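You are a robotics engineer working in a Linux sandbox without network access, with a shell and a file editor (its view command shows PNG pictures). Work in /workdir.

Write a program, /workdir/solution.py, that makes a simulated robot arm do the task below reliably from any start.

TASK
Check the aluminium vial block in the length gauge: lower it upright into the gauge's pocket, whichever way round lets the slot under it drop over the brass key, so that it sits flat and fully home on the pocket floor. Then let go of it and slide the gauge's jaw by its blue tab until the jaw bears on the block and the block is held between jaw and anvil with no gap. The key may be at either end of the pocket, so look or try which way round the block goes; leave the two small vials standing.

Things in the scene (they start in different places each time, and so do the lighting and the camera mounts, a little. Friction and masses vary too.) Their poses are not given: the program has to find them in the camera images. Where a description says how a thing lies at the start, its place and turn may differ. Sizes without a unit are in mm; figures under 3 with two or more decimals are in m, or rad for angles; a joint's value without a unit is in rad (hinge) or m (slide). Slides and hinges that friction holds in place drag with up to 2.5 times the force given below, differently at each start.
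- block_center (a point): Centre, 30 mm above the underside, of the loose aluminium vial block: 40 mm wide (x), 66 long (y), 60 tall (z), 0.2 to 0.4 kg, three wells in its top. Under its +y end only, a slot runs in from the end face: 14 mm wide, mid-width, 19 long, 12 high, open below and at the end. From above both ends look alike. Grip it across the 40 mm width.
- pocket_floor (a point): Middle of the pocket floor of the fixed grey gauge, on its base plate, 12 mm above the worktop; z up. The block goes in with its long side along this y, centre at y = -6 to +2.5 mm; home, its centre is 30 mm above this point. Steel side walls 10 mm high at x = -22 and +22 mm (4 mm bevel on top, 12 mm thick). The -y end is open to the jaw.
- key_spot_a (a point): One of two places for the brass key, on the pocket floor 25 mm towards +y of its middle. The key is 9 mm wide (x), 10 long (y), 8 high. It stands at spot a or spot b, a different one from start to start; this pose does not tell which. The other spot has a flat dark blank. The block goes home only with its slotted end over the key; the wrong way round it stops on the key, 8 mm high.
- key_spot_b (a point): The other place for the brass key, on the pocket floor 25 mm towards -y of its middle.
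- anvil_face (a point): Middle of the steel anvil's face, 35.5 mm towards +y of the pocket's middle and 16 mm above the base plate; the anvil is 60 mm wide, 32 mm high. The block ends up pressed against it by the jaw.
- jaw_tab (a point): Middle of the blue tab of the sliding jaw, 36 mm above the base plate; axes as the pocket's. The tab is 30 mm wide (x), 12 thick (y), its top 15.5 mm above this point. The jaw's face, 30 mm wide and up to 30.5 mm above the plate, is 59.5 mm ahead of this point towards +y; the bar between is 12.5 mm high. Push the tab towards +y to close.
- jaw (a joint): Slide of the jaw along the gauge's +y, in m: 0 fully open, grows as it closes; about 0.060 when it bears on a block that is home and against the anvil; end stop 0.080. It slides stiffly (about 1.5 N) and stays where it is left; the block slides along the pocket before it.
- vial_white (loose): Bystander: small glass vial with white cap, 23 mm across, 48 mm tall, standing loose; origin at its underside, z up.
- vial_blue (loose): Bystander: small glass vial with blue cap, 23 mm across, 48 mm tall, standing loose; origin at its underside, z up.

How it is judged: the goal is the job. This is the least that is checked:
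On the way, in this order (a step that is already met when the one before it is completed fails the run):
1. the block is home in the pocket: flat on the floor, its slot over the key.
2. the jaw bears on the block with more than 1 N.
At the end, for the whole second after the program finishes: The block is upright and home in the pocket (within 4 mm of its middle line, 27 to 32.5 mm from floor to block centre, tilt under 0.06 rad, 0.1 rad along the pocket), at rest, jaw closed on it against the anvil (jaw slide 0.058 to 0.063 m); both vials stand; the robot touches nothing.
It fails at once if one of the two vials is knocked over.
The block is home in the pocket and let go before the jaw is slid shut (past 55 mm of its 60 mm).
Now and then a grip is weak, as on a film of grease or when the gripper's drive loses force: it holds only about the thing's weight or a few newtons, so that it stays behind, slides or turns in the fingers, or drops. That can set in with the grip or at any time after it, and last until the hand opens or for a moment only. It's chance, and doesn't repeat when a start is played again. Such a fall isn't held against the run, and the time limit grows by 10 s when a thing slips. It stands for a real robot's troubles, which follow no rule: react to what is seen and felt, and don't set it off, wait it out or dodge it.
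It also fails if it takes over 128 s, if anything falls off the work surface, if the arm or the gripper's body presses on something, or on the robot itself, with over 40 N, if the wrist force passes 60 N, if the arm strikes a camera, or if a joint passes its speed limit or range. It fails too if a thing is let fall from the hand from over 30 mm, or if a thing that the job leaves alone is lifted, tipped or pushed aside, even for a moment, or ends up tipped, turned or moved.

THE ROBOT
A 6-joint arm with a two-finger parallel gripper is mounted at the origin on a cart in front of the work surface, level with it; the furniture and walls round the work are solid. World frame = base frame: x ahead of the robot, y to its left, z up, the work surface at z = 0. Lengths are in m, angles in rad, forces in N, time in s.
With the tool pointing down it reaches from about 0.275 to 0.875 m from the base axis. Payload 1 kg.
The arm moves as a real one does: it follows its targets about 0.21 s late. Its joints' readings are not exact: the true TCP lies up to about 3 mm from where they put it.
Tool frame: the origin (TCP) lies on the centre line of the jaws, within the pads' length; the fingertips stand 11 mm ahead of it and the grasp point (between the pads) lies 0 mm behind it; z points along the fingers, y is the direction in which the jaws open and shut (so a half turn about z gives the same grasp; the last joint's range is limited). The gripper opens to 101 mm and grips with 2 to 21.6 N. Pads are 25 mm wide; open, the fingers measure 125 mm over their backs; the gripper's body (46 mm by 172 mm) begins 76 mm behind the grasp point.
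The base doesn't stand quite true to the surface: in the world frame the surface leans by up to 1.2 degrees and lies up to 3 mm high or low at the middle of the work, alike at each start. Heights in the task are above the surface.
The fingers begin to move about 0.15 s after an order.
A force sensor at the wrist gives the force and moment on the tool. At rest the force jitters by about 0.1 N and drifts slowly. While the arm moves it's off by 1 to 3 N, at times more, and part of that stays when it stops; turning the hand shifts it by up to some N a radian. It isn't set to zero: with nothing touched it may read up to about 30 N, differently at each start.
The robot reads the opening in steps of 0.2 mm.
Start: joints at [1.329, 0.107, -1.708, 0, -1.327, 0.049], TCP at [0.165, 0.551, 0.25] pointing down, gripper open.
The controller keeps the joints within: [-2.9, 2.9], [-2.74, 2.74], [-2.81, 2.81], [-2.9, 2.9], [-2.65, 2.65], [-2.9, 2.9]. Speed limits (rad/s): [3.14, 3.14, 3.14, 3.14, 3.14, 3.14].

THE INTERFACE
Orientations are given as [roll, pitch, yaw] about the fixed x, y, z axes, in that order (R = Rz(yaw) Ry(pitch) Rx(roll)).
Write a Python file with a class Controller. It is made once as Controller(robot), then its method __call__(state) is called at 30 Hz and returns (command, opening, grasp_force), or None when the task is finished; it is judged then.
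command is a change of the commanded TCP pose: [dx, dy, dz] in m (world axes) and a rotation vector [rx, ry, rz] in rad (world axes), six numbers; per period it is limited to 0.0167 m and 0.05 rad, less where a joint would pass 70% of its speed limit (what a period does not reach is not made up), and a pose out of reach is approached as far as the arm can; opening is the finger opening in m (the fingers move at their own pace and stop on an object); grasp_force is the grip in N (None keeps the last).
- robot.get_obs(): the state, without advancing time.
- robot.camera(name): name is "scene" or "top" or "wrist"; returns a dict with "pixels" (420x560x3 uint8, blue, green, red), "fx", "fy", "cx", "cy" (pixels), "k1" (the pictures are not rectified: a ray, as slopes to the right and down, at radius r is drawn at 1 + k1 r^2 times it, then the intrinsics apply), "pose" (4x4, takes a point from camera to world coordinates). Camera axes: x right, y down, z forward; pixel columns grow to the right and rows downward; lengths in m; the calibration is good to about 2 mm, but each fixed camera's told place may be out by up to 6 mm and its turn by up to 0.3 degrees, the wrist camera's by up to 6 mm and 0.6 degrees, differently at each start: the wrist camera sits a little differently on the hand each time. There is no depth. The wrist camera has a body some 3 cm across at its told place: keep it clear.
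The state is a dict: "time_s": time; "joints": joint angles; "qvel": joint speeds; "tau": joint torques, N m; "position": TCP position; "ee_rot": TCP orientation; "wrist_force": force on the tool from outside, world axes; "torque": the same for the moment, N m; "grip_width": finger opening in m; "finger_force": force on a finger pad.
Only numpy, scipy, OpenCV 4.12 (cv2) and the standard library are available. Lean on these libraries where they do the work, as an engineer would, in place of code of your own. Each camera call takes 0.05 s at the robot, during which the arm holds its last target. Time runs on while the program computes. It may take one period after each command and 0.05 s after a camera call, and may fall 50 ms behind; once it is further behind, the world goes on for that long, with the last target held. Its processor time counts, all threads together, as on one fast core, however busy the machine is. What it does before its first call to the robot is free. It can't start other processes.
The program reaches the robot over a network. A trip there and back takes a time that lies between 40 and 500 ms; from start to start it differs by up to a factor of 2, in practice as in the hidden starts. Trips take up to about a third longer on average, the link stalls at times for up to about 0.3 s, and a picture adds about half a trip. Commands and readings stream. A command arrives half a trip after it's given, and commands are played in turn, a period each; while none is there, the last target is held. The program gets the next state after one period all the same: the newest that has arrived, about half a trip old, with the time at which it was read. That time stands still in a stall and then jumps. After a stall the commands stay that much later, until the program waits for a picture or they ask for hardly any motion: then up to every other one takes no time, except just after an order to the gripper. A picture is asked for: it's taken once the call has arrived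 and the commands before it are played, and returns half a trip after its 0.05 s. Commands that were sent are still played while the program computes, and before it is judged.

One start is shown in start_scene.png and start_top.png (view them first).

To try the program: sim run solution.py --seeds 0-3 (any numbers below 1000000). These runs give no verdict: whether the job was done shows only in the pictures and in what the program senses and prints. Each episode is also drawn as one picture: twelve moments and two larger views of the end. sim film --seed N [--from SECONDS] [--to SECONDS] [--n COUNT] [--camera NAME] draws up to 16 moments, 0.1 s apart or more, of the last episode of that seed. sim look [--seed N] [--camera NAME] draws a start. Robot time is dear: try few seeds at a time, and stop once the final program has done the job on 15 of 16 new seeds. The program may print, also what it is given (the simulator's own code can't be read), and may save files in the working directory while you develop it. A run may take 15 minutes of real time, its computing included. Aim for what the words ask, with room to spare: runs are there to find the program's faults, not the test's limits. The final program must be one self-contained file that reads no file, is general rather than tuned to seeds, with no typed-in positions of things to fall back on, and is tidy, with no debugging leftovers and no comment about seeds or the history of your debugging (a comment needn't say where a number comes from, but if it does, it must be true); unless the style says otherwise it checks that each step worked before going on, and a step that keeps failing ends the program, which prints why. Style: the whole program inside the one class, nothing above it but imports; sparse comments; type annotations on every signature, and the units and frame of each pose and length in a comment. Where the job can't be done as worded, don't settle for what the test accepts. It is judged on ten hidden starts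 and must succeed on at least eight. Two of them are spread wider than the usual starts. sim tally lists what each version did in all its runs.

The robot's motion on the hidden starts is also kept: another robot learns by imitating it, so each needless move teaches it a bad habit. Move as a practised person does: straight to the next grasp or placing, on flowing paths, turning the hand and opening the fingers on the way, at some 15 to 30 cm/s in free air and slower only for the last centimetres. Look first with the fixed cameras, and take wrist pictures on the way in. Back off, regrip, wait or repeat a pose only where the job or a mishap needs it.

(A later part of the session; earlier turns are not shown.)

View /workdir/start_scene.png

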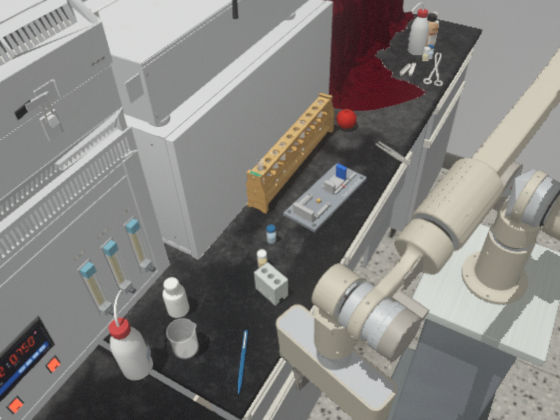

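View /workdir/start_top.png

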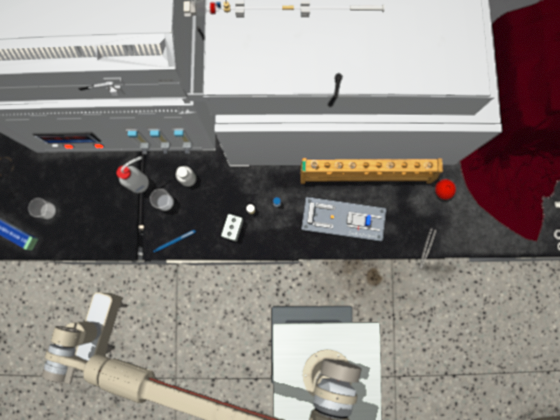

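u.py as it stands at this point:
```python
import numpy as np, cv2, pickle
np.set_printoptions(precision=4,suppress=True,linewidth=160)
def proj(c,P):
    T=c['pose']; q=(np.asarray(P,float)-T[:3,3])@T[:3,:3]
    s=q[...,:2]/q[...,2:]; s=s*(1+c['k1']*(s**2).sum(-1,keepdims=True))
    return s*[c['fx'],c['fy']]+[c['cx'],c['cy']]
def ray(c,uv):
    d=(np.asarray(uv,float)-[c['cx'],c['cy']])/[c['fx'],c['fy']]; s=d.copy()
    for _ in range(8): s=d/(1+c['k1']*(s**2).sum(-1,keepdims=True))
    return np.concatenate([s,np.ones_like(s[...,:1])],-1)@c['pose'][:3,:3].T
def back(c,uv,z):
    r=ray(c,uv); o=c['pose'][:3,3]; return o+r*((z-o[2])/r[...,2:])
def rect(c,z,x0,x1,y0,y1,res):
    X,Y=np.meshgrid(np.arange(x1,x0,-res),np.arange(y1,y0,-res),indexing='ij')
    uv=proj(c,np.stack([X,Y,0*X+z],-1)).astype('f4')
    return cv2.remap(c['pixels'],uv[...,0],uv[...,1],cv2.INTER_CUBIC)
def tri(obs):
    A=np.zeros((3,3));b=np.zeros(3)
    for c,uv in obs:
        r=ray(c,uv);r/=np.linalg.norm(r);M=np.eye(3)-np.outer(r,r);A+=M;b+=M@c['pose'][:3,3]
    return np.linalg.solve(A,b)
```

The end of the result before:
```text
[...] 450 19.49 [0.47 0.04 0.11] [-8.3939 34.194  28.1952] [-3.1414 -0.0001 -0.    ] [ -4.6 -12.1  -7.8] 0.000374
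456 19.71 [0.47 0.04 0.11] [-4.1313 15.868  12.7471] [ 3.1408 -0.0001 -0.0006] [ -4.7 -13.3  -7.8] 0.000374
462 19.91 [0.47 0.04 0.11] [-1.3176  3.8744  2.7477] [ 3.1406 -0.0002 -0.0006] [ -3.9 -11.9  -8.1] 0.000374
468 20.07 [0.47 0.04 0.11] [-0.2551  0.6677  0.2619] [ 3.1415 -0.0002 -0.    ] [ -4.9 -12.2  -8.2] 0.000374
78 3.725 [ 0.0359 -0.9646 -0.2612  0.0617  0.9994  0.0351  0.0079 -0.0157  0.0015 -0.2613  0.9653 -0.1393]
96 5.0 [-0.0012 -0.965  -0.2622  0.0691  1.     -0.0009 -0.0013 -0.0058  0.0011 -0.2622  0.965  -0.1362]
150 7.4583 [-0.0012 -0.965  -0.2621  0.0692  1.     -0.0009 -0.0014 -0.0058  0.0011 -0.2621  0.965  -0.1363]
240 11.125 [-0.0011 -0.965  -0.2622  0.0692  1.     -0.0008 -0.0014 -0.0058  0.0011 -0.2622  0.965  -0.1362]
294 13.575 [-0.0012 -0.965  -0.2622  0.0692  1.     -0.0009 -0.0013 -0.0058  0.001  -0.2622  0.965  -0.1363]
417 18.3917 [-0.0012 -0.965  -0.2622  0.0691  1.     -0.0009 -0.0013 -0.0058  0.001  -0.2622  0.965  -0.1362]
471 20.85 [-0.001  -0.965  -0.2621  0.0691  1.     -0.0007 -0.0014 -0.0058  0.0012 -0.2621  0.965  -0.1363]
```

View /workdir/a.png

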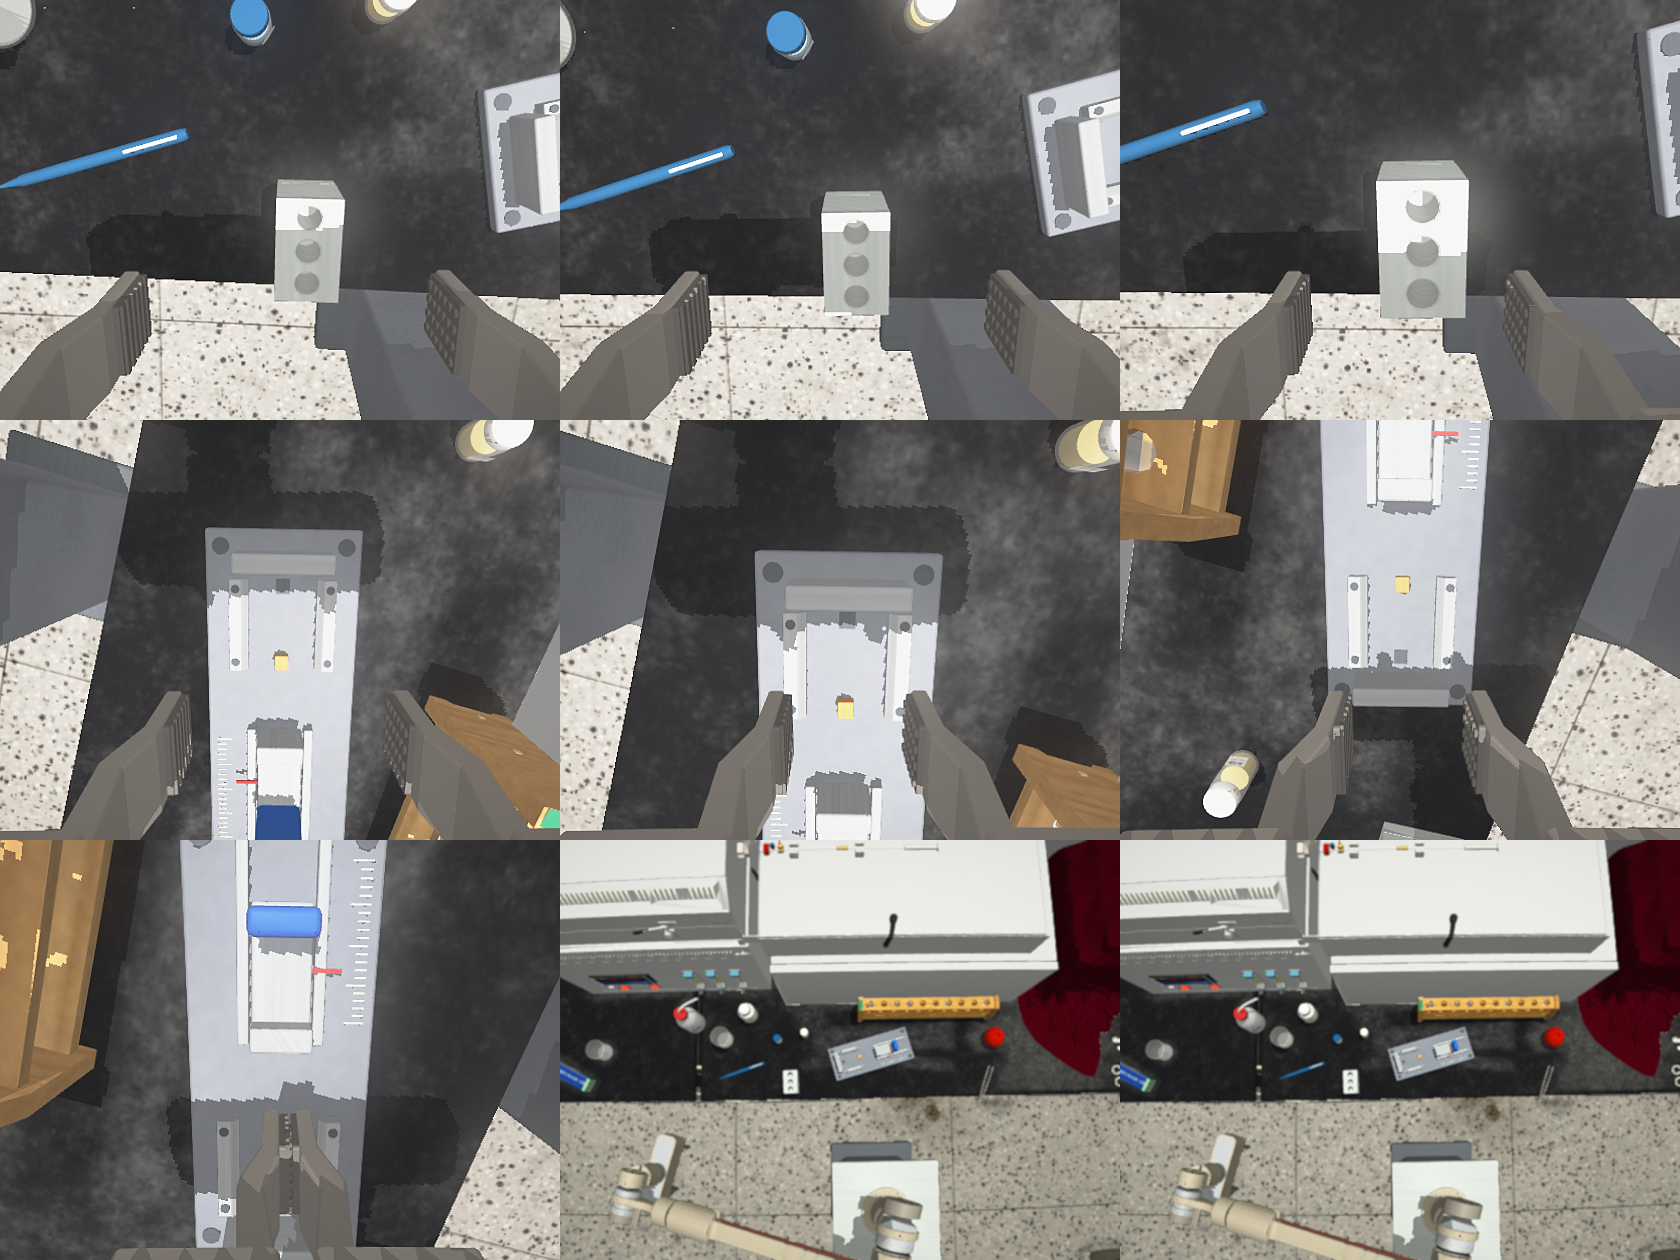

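```bash
cd /workdir; python3 -c "
from u import *
log,pics=pickle.load(open('d/p1.pkl','rb'))
I=[cv2.resize(c['pixels'][:,140:420],None,fx=3,fy=3,interpolation=cv2.INTER_CUBIC) for c in pics]
cv2.imwrite('a.png',np.hstack([I[4],I[5]]))
cv2.imwrite('b.png',np.hstack([I[6],I[7]]))
cv2.imwrite('c.png',np.hstack([I[2],I[3]]))
"
```

View /workdir/a.png

View /workdir/b.png

View /workdir/c.png

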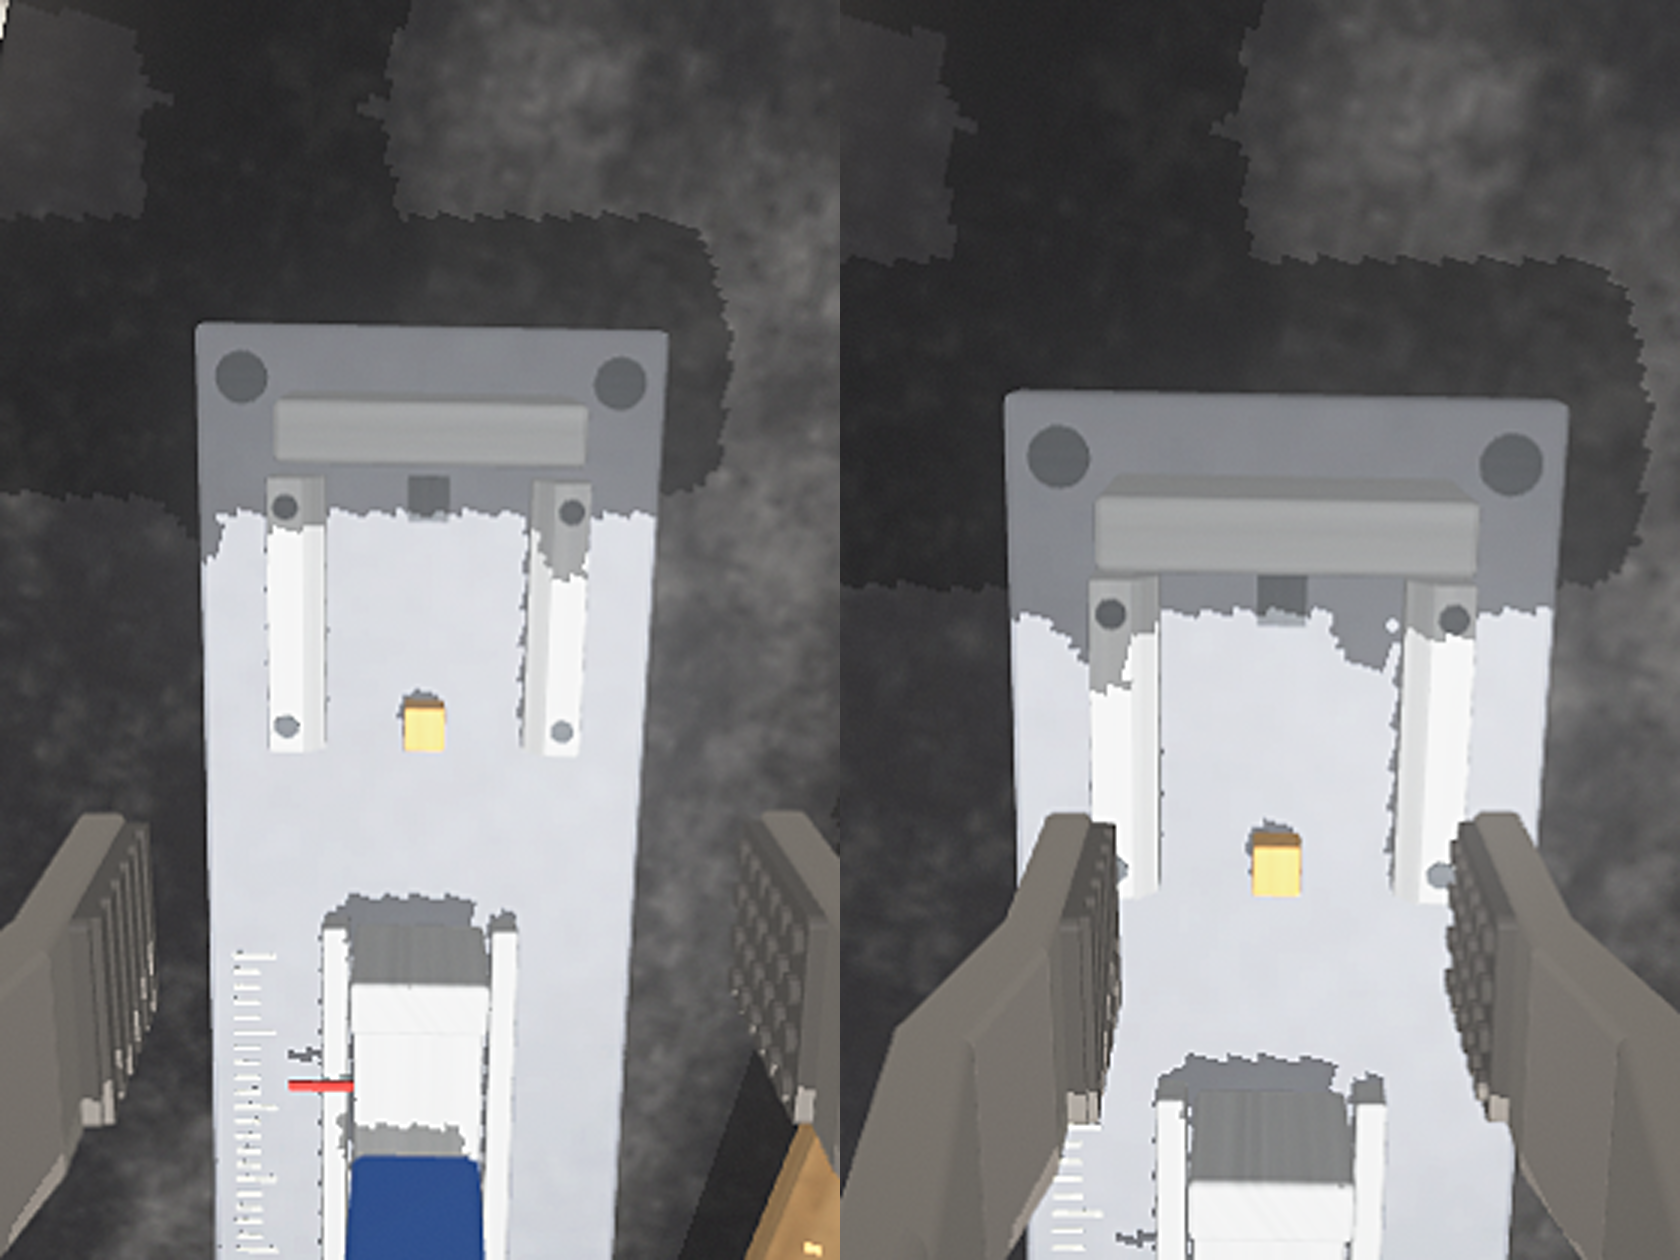

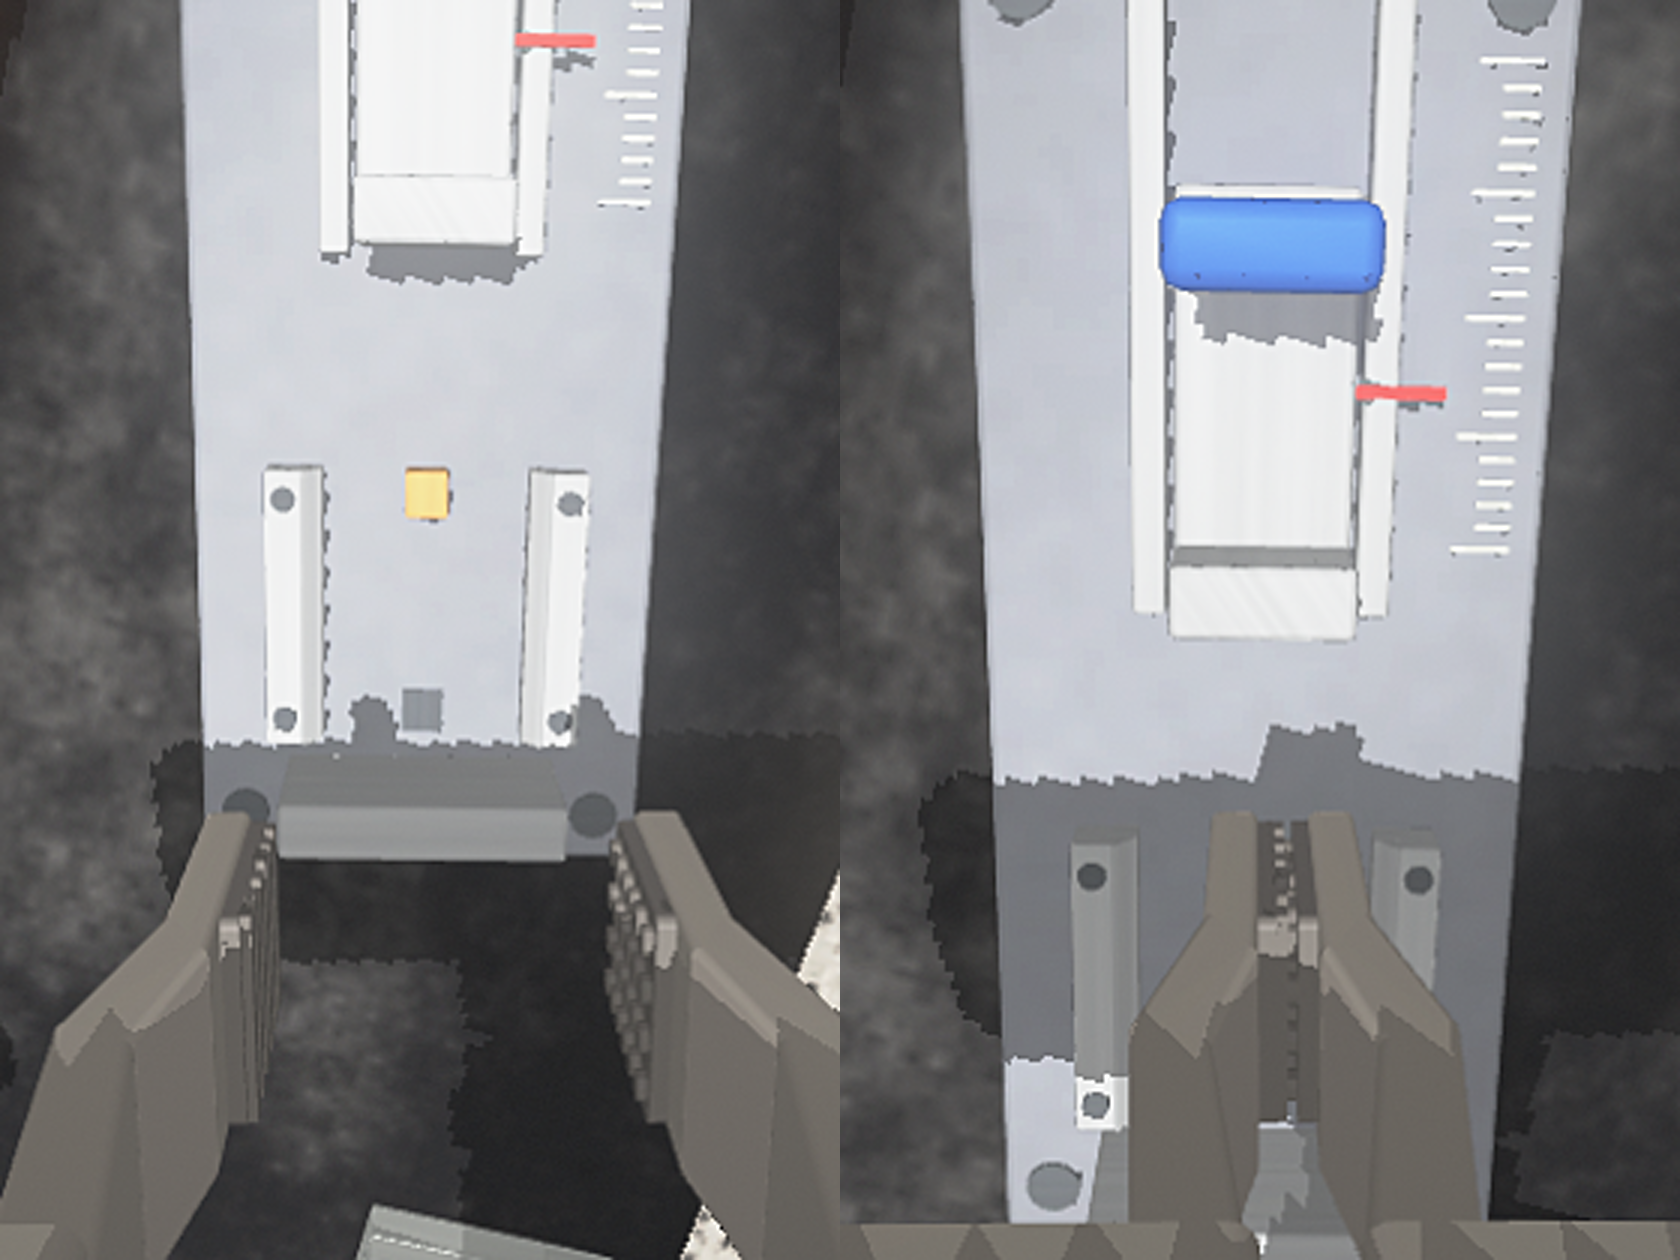

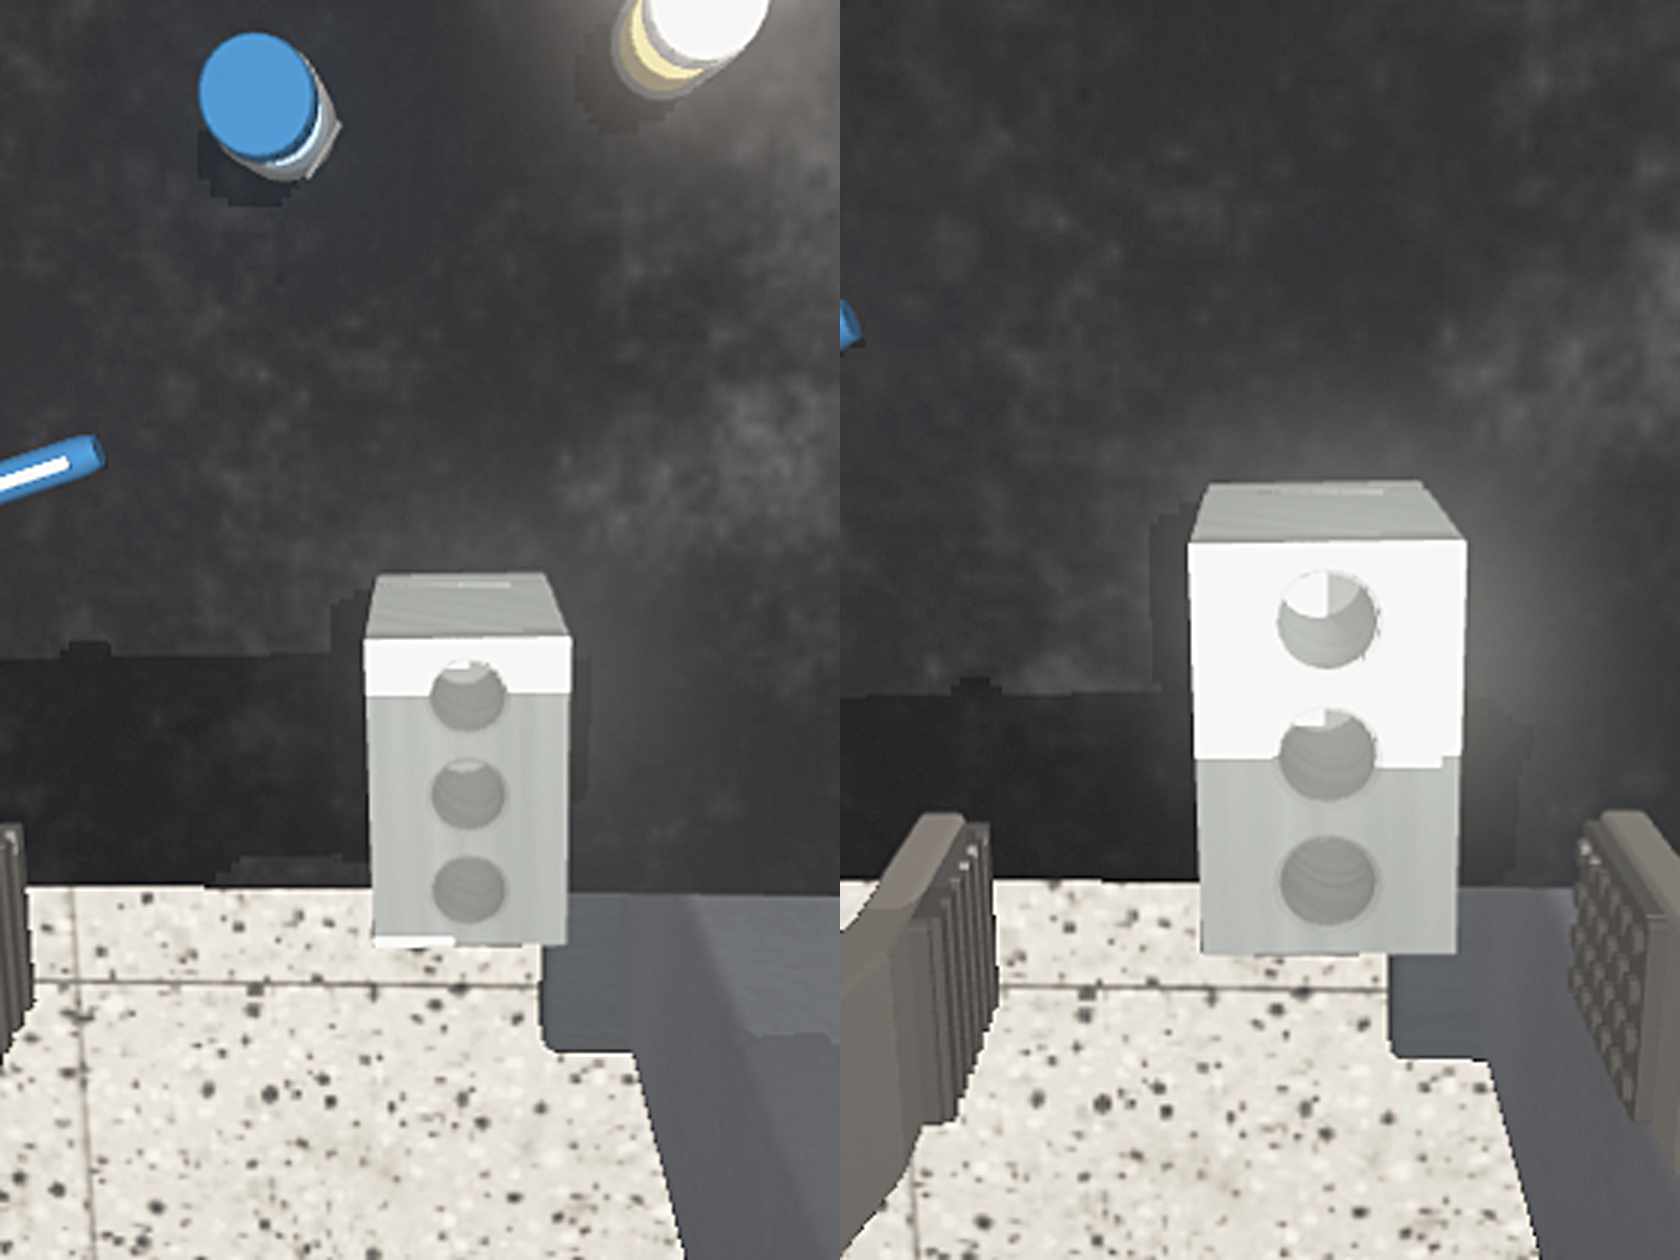

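```bash
cd /workdir; cat > ba.py <<'E'
from u import *
from scipy.optimize import least_squares
from scipy.spatial.transform import Rotation as Ro
log,pics=pickle.load(open('d/p1.pkl','rb'))
def T(v):
    M=np.eye(4);M[:3,:3]=Ro.from_rotvec(v[3:]).as_matrix();M[:3,3]=v[:3];return M
# gauge x: +x is image right when camera on the anvil side
O=[(4,'S',-1,241,376),(4,'S',1,620,383),(4,'Wa',-1,285,507),(4,'Wa',1,572,512),(4,'Wb',-1,287,726),(4,'Wb',1,562,732),(4,'K',0,424,729),(4,'B',0,428,498),(4,'C',-1,196,322),(4,'C',1,669,331),(4,'A',-1,274,461),(4,'A',1,585,466),(4,'J',-1,352,984),(4,'J',1,488,987),(4,'P',-1,289,1085),
(5,'S',-1,1058,456),(5,'S',1,1511,464),(5,'Wa',-1,1110,614),(5,'Wa',1,1454,620),(5,'K',0,1276,871),(5,'C',-1,1004,390),(5,'C',1,1570,400),(5,'A',-1,1095,569),(5,'A',1,1477,575),(5,'J',-1,1190,1181),(5,'J',1,1350,1185),
(6,'Wb',1,282,499),(6,'Wb',-1,571,503),(6,'Wa',1,285,718),(6,'Wa',-1,560,721),(6,'K',0,427,494),(6,'B',0,422,709),(6,'S',-1,593,815),(6,'A',1,279,806),(6,'A',-1,567,810),(6,'J',1,355,243),(6,'J',-1,516,246),(6,'P',-1,595,42),(6,'R',1,321,252),(6,'R',-1,543,256),
(7,'T',0,1272,245),(7,'J',1,1170,637),(7,'J',-1,1355,640),(7,'Wb',1,1091,877),(7,'Wb',-1,1419,880),(7,'Wa',1,1096,1105),(7,'S',1,1054,1185),(7,'P',-1,1446,394),(7,'R',1,1135,612),(7,'R',-1,1386,617),(7,'S2',1,1020,-8),(7,'S2',-1,1520,0),
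(4,'R',-1,323,927),(4,'R',1,517,932),(4,'We',-1,270,752),(4,'We',1,578,757),(6,'We',1,264,470),(6,'We',-1,589,475),(4,'Wf',-1,267,479),(4,'Wf',1,591,485)]
N=np.nan
F=dict(S=(N,N,N),Wa=(N,N,N),Wb=(N,N,N),K=(0,-25,8),B=(0,25,0.3),C=(N,N,0),A=(N,35.5,N),J=(N,N,30.5),P=(N,N,N),T=(0,N,51.5),R=(N,N,N),S2=(N,N,0),We=(N,N,10),Wf=(N,N,10))
def feats(v):
    it=iter(v);return {k:np.array([next(it) if a!=a else a for a in f]) for k,f in F.items()}
n=sum(a!=a for f in F.values() for a in f)
def res(v):
    f=feats(v[12:]);G=T(v[6:12]);r=[]
    for i,k,s,X,Y in O:
        c=dict(pics[i]);c['pose']=c['pose']@T(v[:6])
        p=f[k]*[s,1,1]/1000
        r+=list(proj(c,G[:3,:3]@p+G[:3,3])-[((X%840)+.5)/3-.5+140,(Y+.5)/3-.5])
    return np.r_[r,v[:3]/.01,v[3:6]/.02]
v=np.r_[np.zeros(6),.45,.1,.012,0,0,.28,np.ones(n)*10]
s=least_squares(res,v,x_scale='jac');print(s.x[:12],np.std(s.fun));print(feats(s.x[12:]))
G=T(s.x[6:12])
for i,uvs in [(2,[(365,638),(571,636),(373,946),(567,943),(468,694),(468,793),(469,889),(431,793),(505,793)]),(3,[(1189,543),(1467,540),(1202,954),(1457,952),(1328,619),(1328,753),(1329,881),(1279,753),(1377,753)])]:
    c=dict(pics[i]);c['pose']=c['pose']@T(s.x[:6])
    print(back(c,np.array([[((X%840)+.5)/3-.5+140,(Y+.5)/3-.5] for X,Y in uvs]),.06+s.x[8]-.012)*1000)
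c=dict(pics[0]);c['pose']=np.linalg.inv(G)@c['pose']
cv2.imwrite('a.png',rect(c,0,-.07,.07,-.22,.1,.00025))
# finger tips in the tool frame
E_=np.array([[-0.0012,-0.965,-0.2622,0.0692],[1.,-0.0009,-0.0013,-0.0058],[0.0011,-0.2622,0.965,-0.1363],[0,0,0,1]])@T(s.x[:6])
c=dict(pics[5]);c['pose']=E_;print(E_)
print(back(c,np.array([[((X%840)+.5)/3-.5+140,(Y+.5)/3-.5] for X,Y in [(1052,815),(1090,815),(1474,813),(1512,813)]]),.011)*1000)
E
python3 ba.py
```

View /workdir/a.png

```text
[ 0.0023 -0.0016 -0.0005  0.0055  0.0037 -0.0063  0.4578  0.094   0.0124 -0.0171 -0.0119  0.2678] 0.2303436050173898
{'S': array([39.9922, 49.9034,  0.9706]), 'Wa': array([29.9178, 23.7669, 11.3007]), 'Wb': array([ 29.9721, -24.0546,  11.2064]), 'K': array([  0, -25,   8]), 'B': array([ 0. , 25. ,  0.3]), 'C': array([49.6021, 60.9381,  0.    ]), 'A': array([29.6884, 35.5   , 32.4681]), 'J': array([ 14.4942, -74.7178,  30.5   ]), 'P': array([  30.0158, -111.7364,   10.2089]), 'T': array([   0.    , -133.9153,   51.5   ]), 'R': array([ 22.0965, -73.0349,   7.7886]), 'S2': array([  39.7425, -172.3903,    0.    ]), 'We': array([ 33.7262, -30.0449,  10.    ]), 'Wf': array([33.7718, 29.4591, 10.    ])}
[[423.6409 296.2791  60.45  ]
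 [424.2599 256.5855  60.45  ]
 [358.3866 294.905   60.45  ]
 [359.2997 255.1228  60.45  ]
 [412.4784 276.2434  60.45  ]
 [391.9155 275.9225  60.45  ]
 [371.1832 275.3997  60.45  ]
 [391.8738 283.2838  60.45  ]
 [391.9587 268.5624  60.45  ]]
[[423.1179 296.2246  60.45  ]
 [423.7654 256.5292  60.45  ]
 [358.4314 294.6745  60.45  ]
 [359.0208 255.0967  60.45  ]
 [412.0604 276.1361  60.45  ]
 [391.5094 275.7339  60.45  ]
 [370.82   275.1826  60.45  ]
 [391.4676 283.0412  60.45  ]
 [391.5526 268.429   60.45  ]]
[[ 0.0059 -0.9664 -0.2568  0.0709]
 [ 1.      0.0054  0.0024 -0.0035]
 [-0.0009 -0.2569  0.9664 -0.1363]
 [ 0.      0.      0.      1.    ]]
[[ 10.9782 -27.5725  11.    ]
 [ 10.9977 -23.022   11.    ]
 [ 11.5148  23.0218  11.    ]
 [ 11.5468  27.5678  11.    ]]
```

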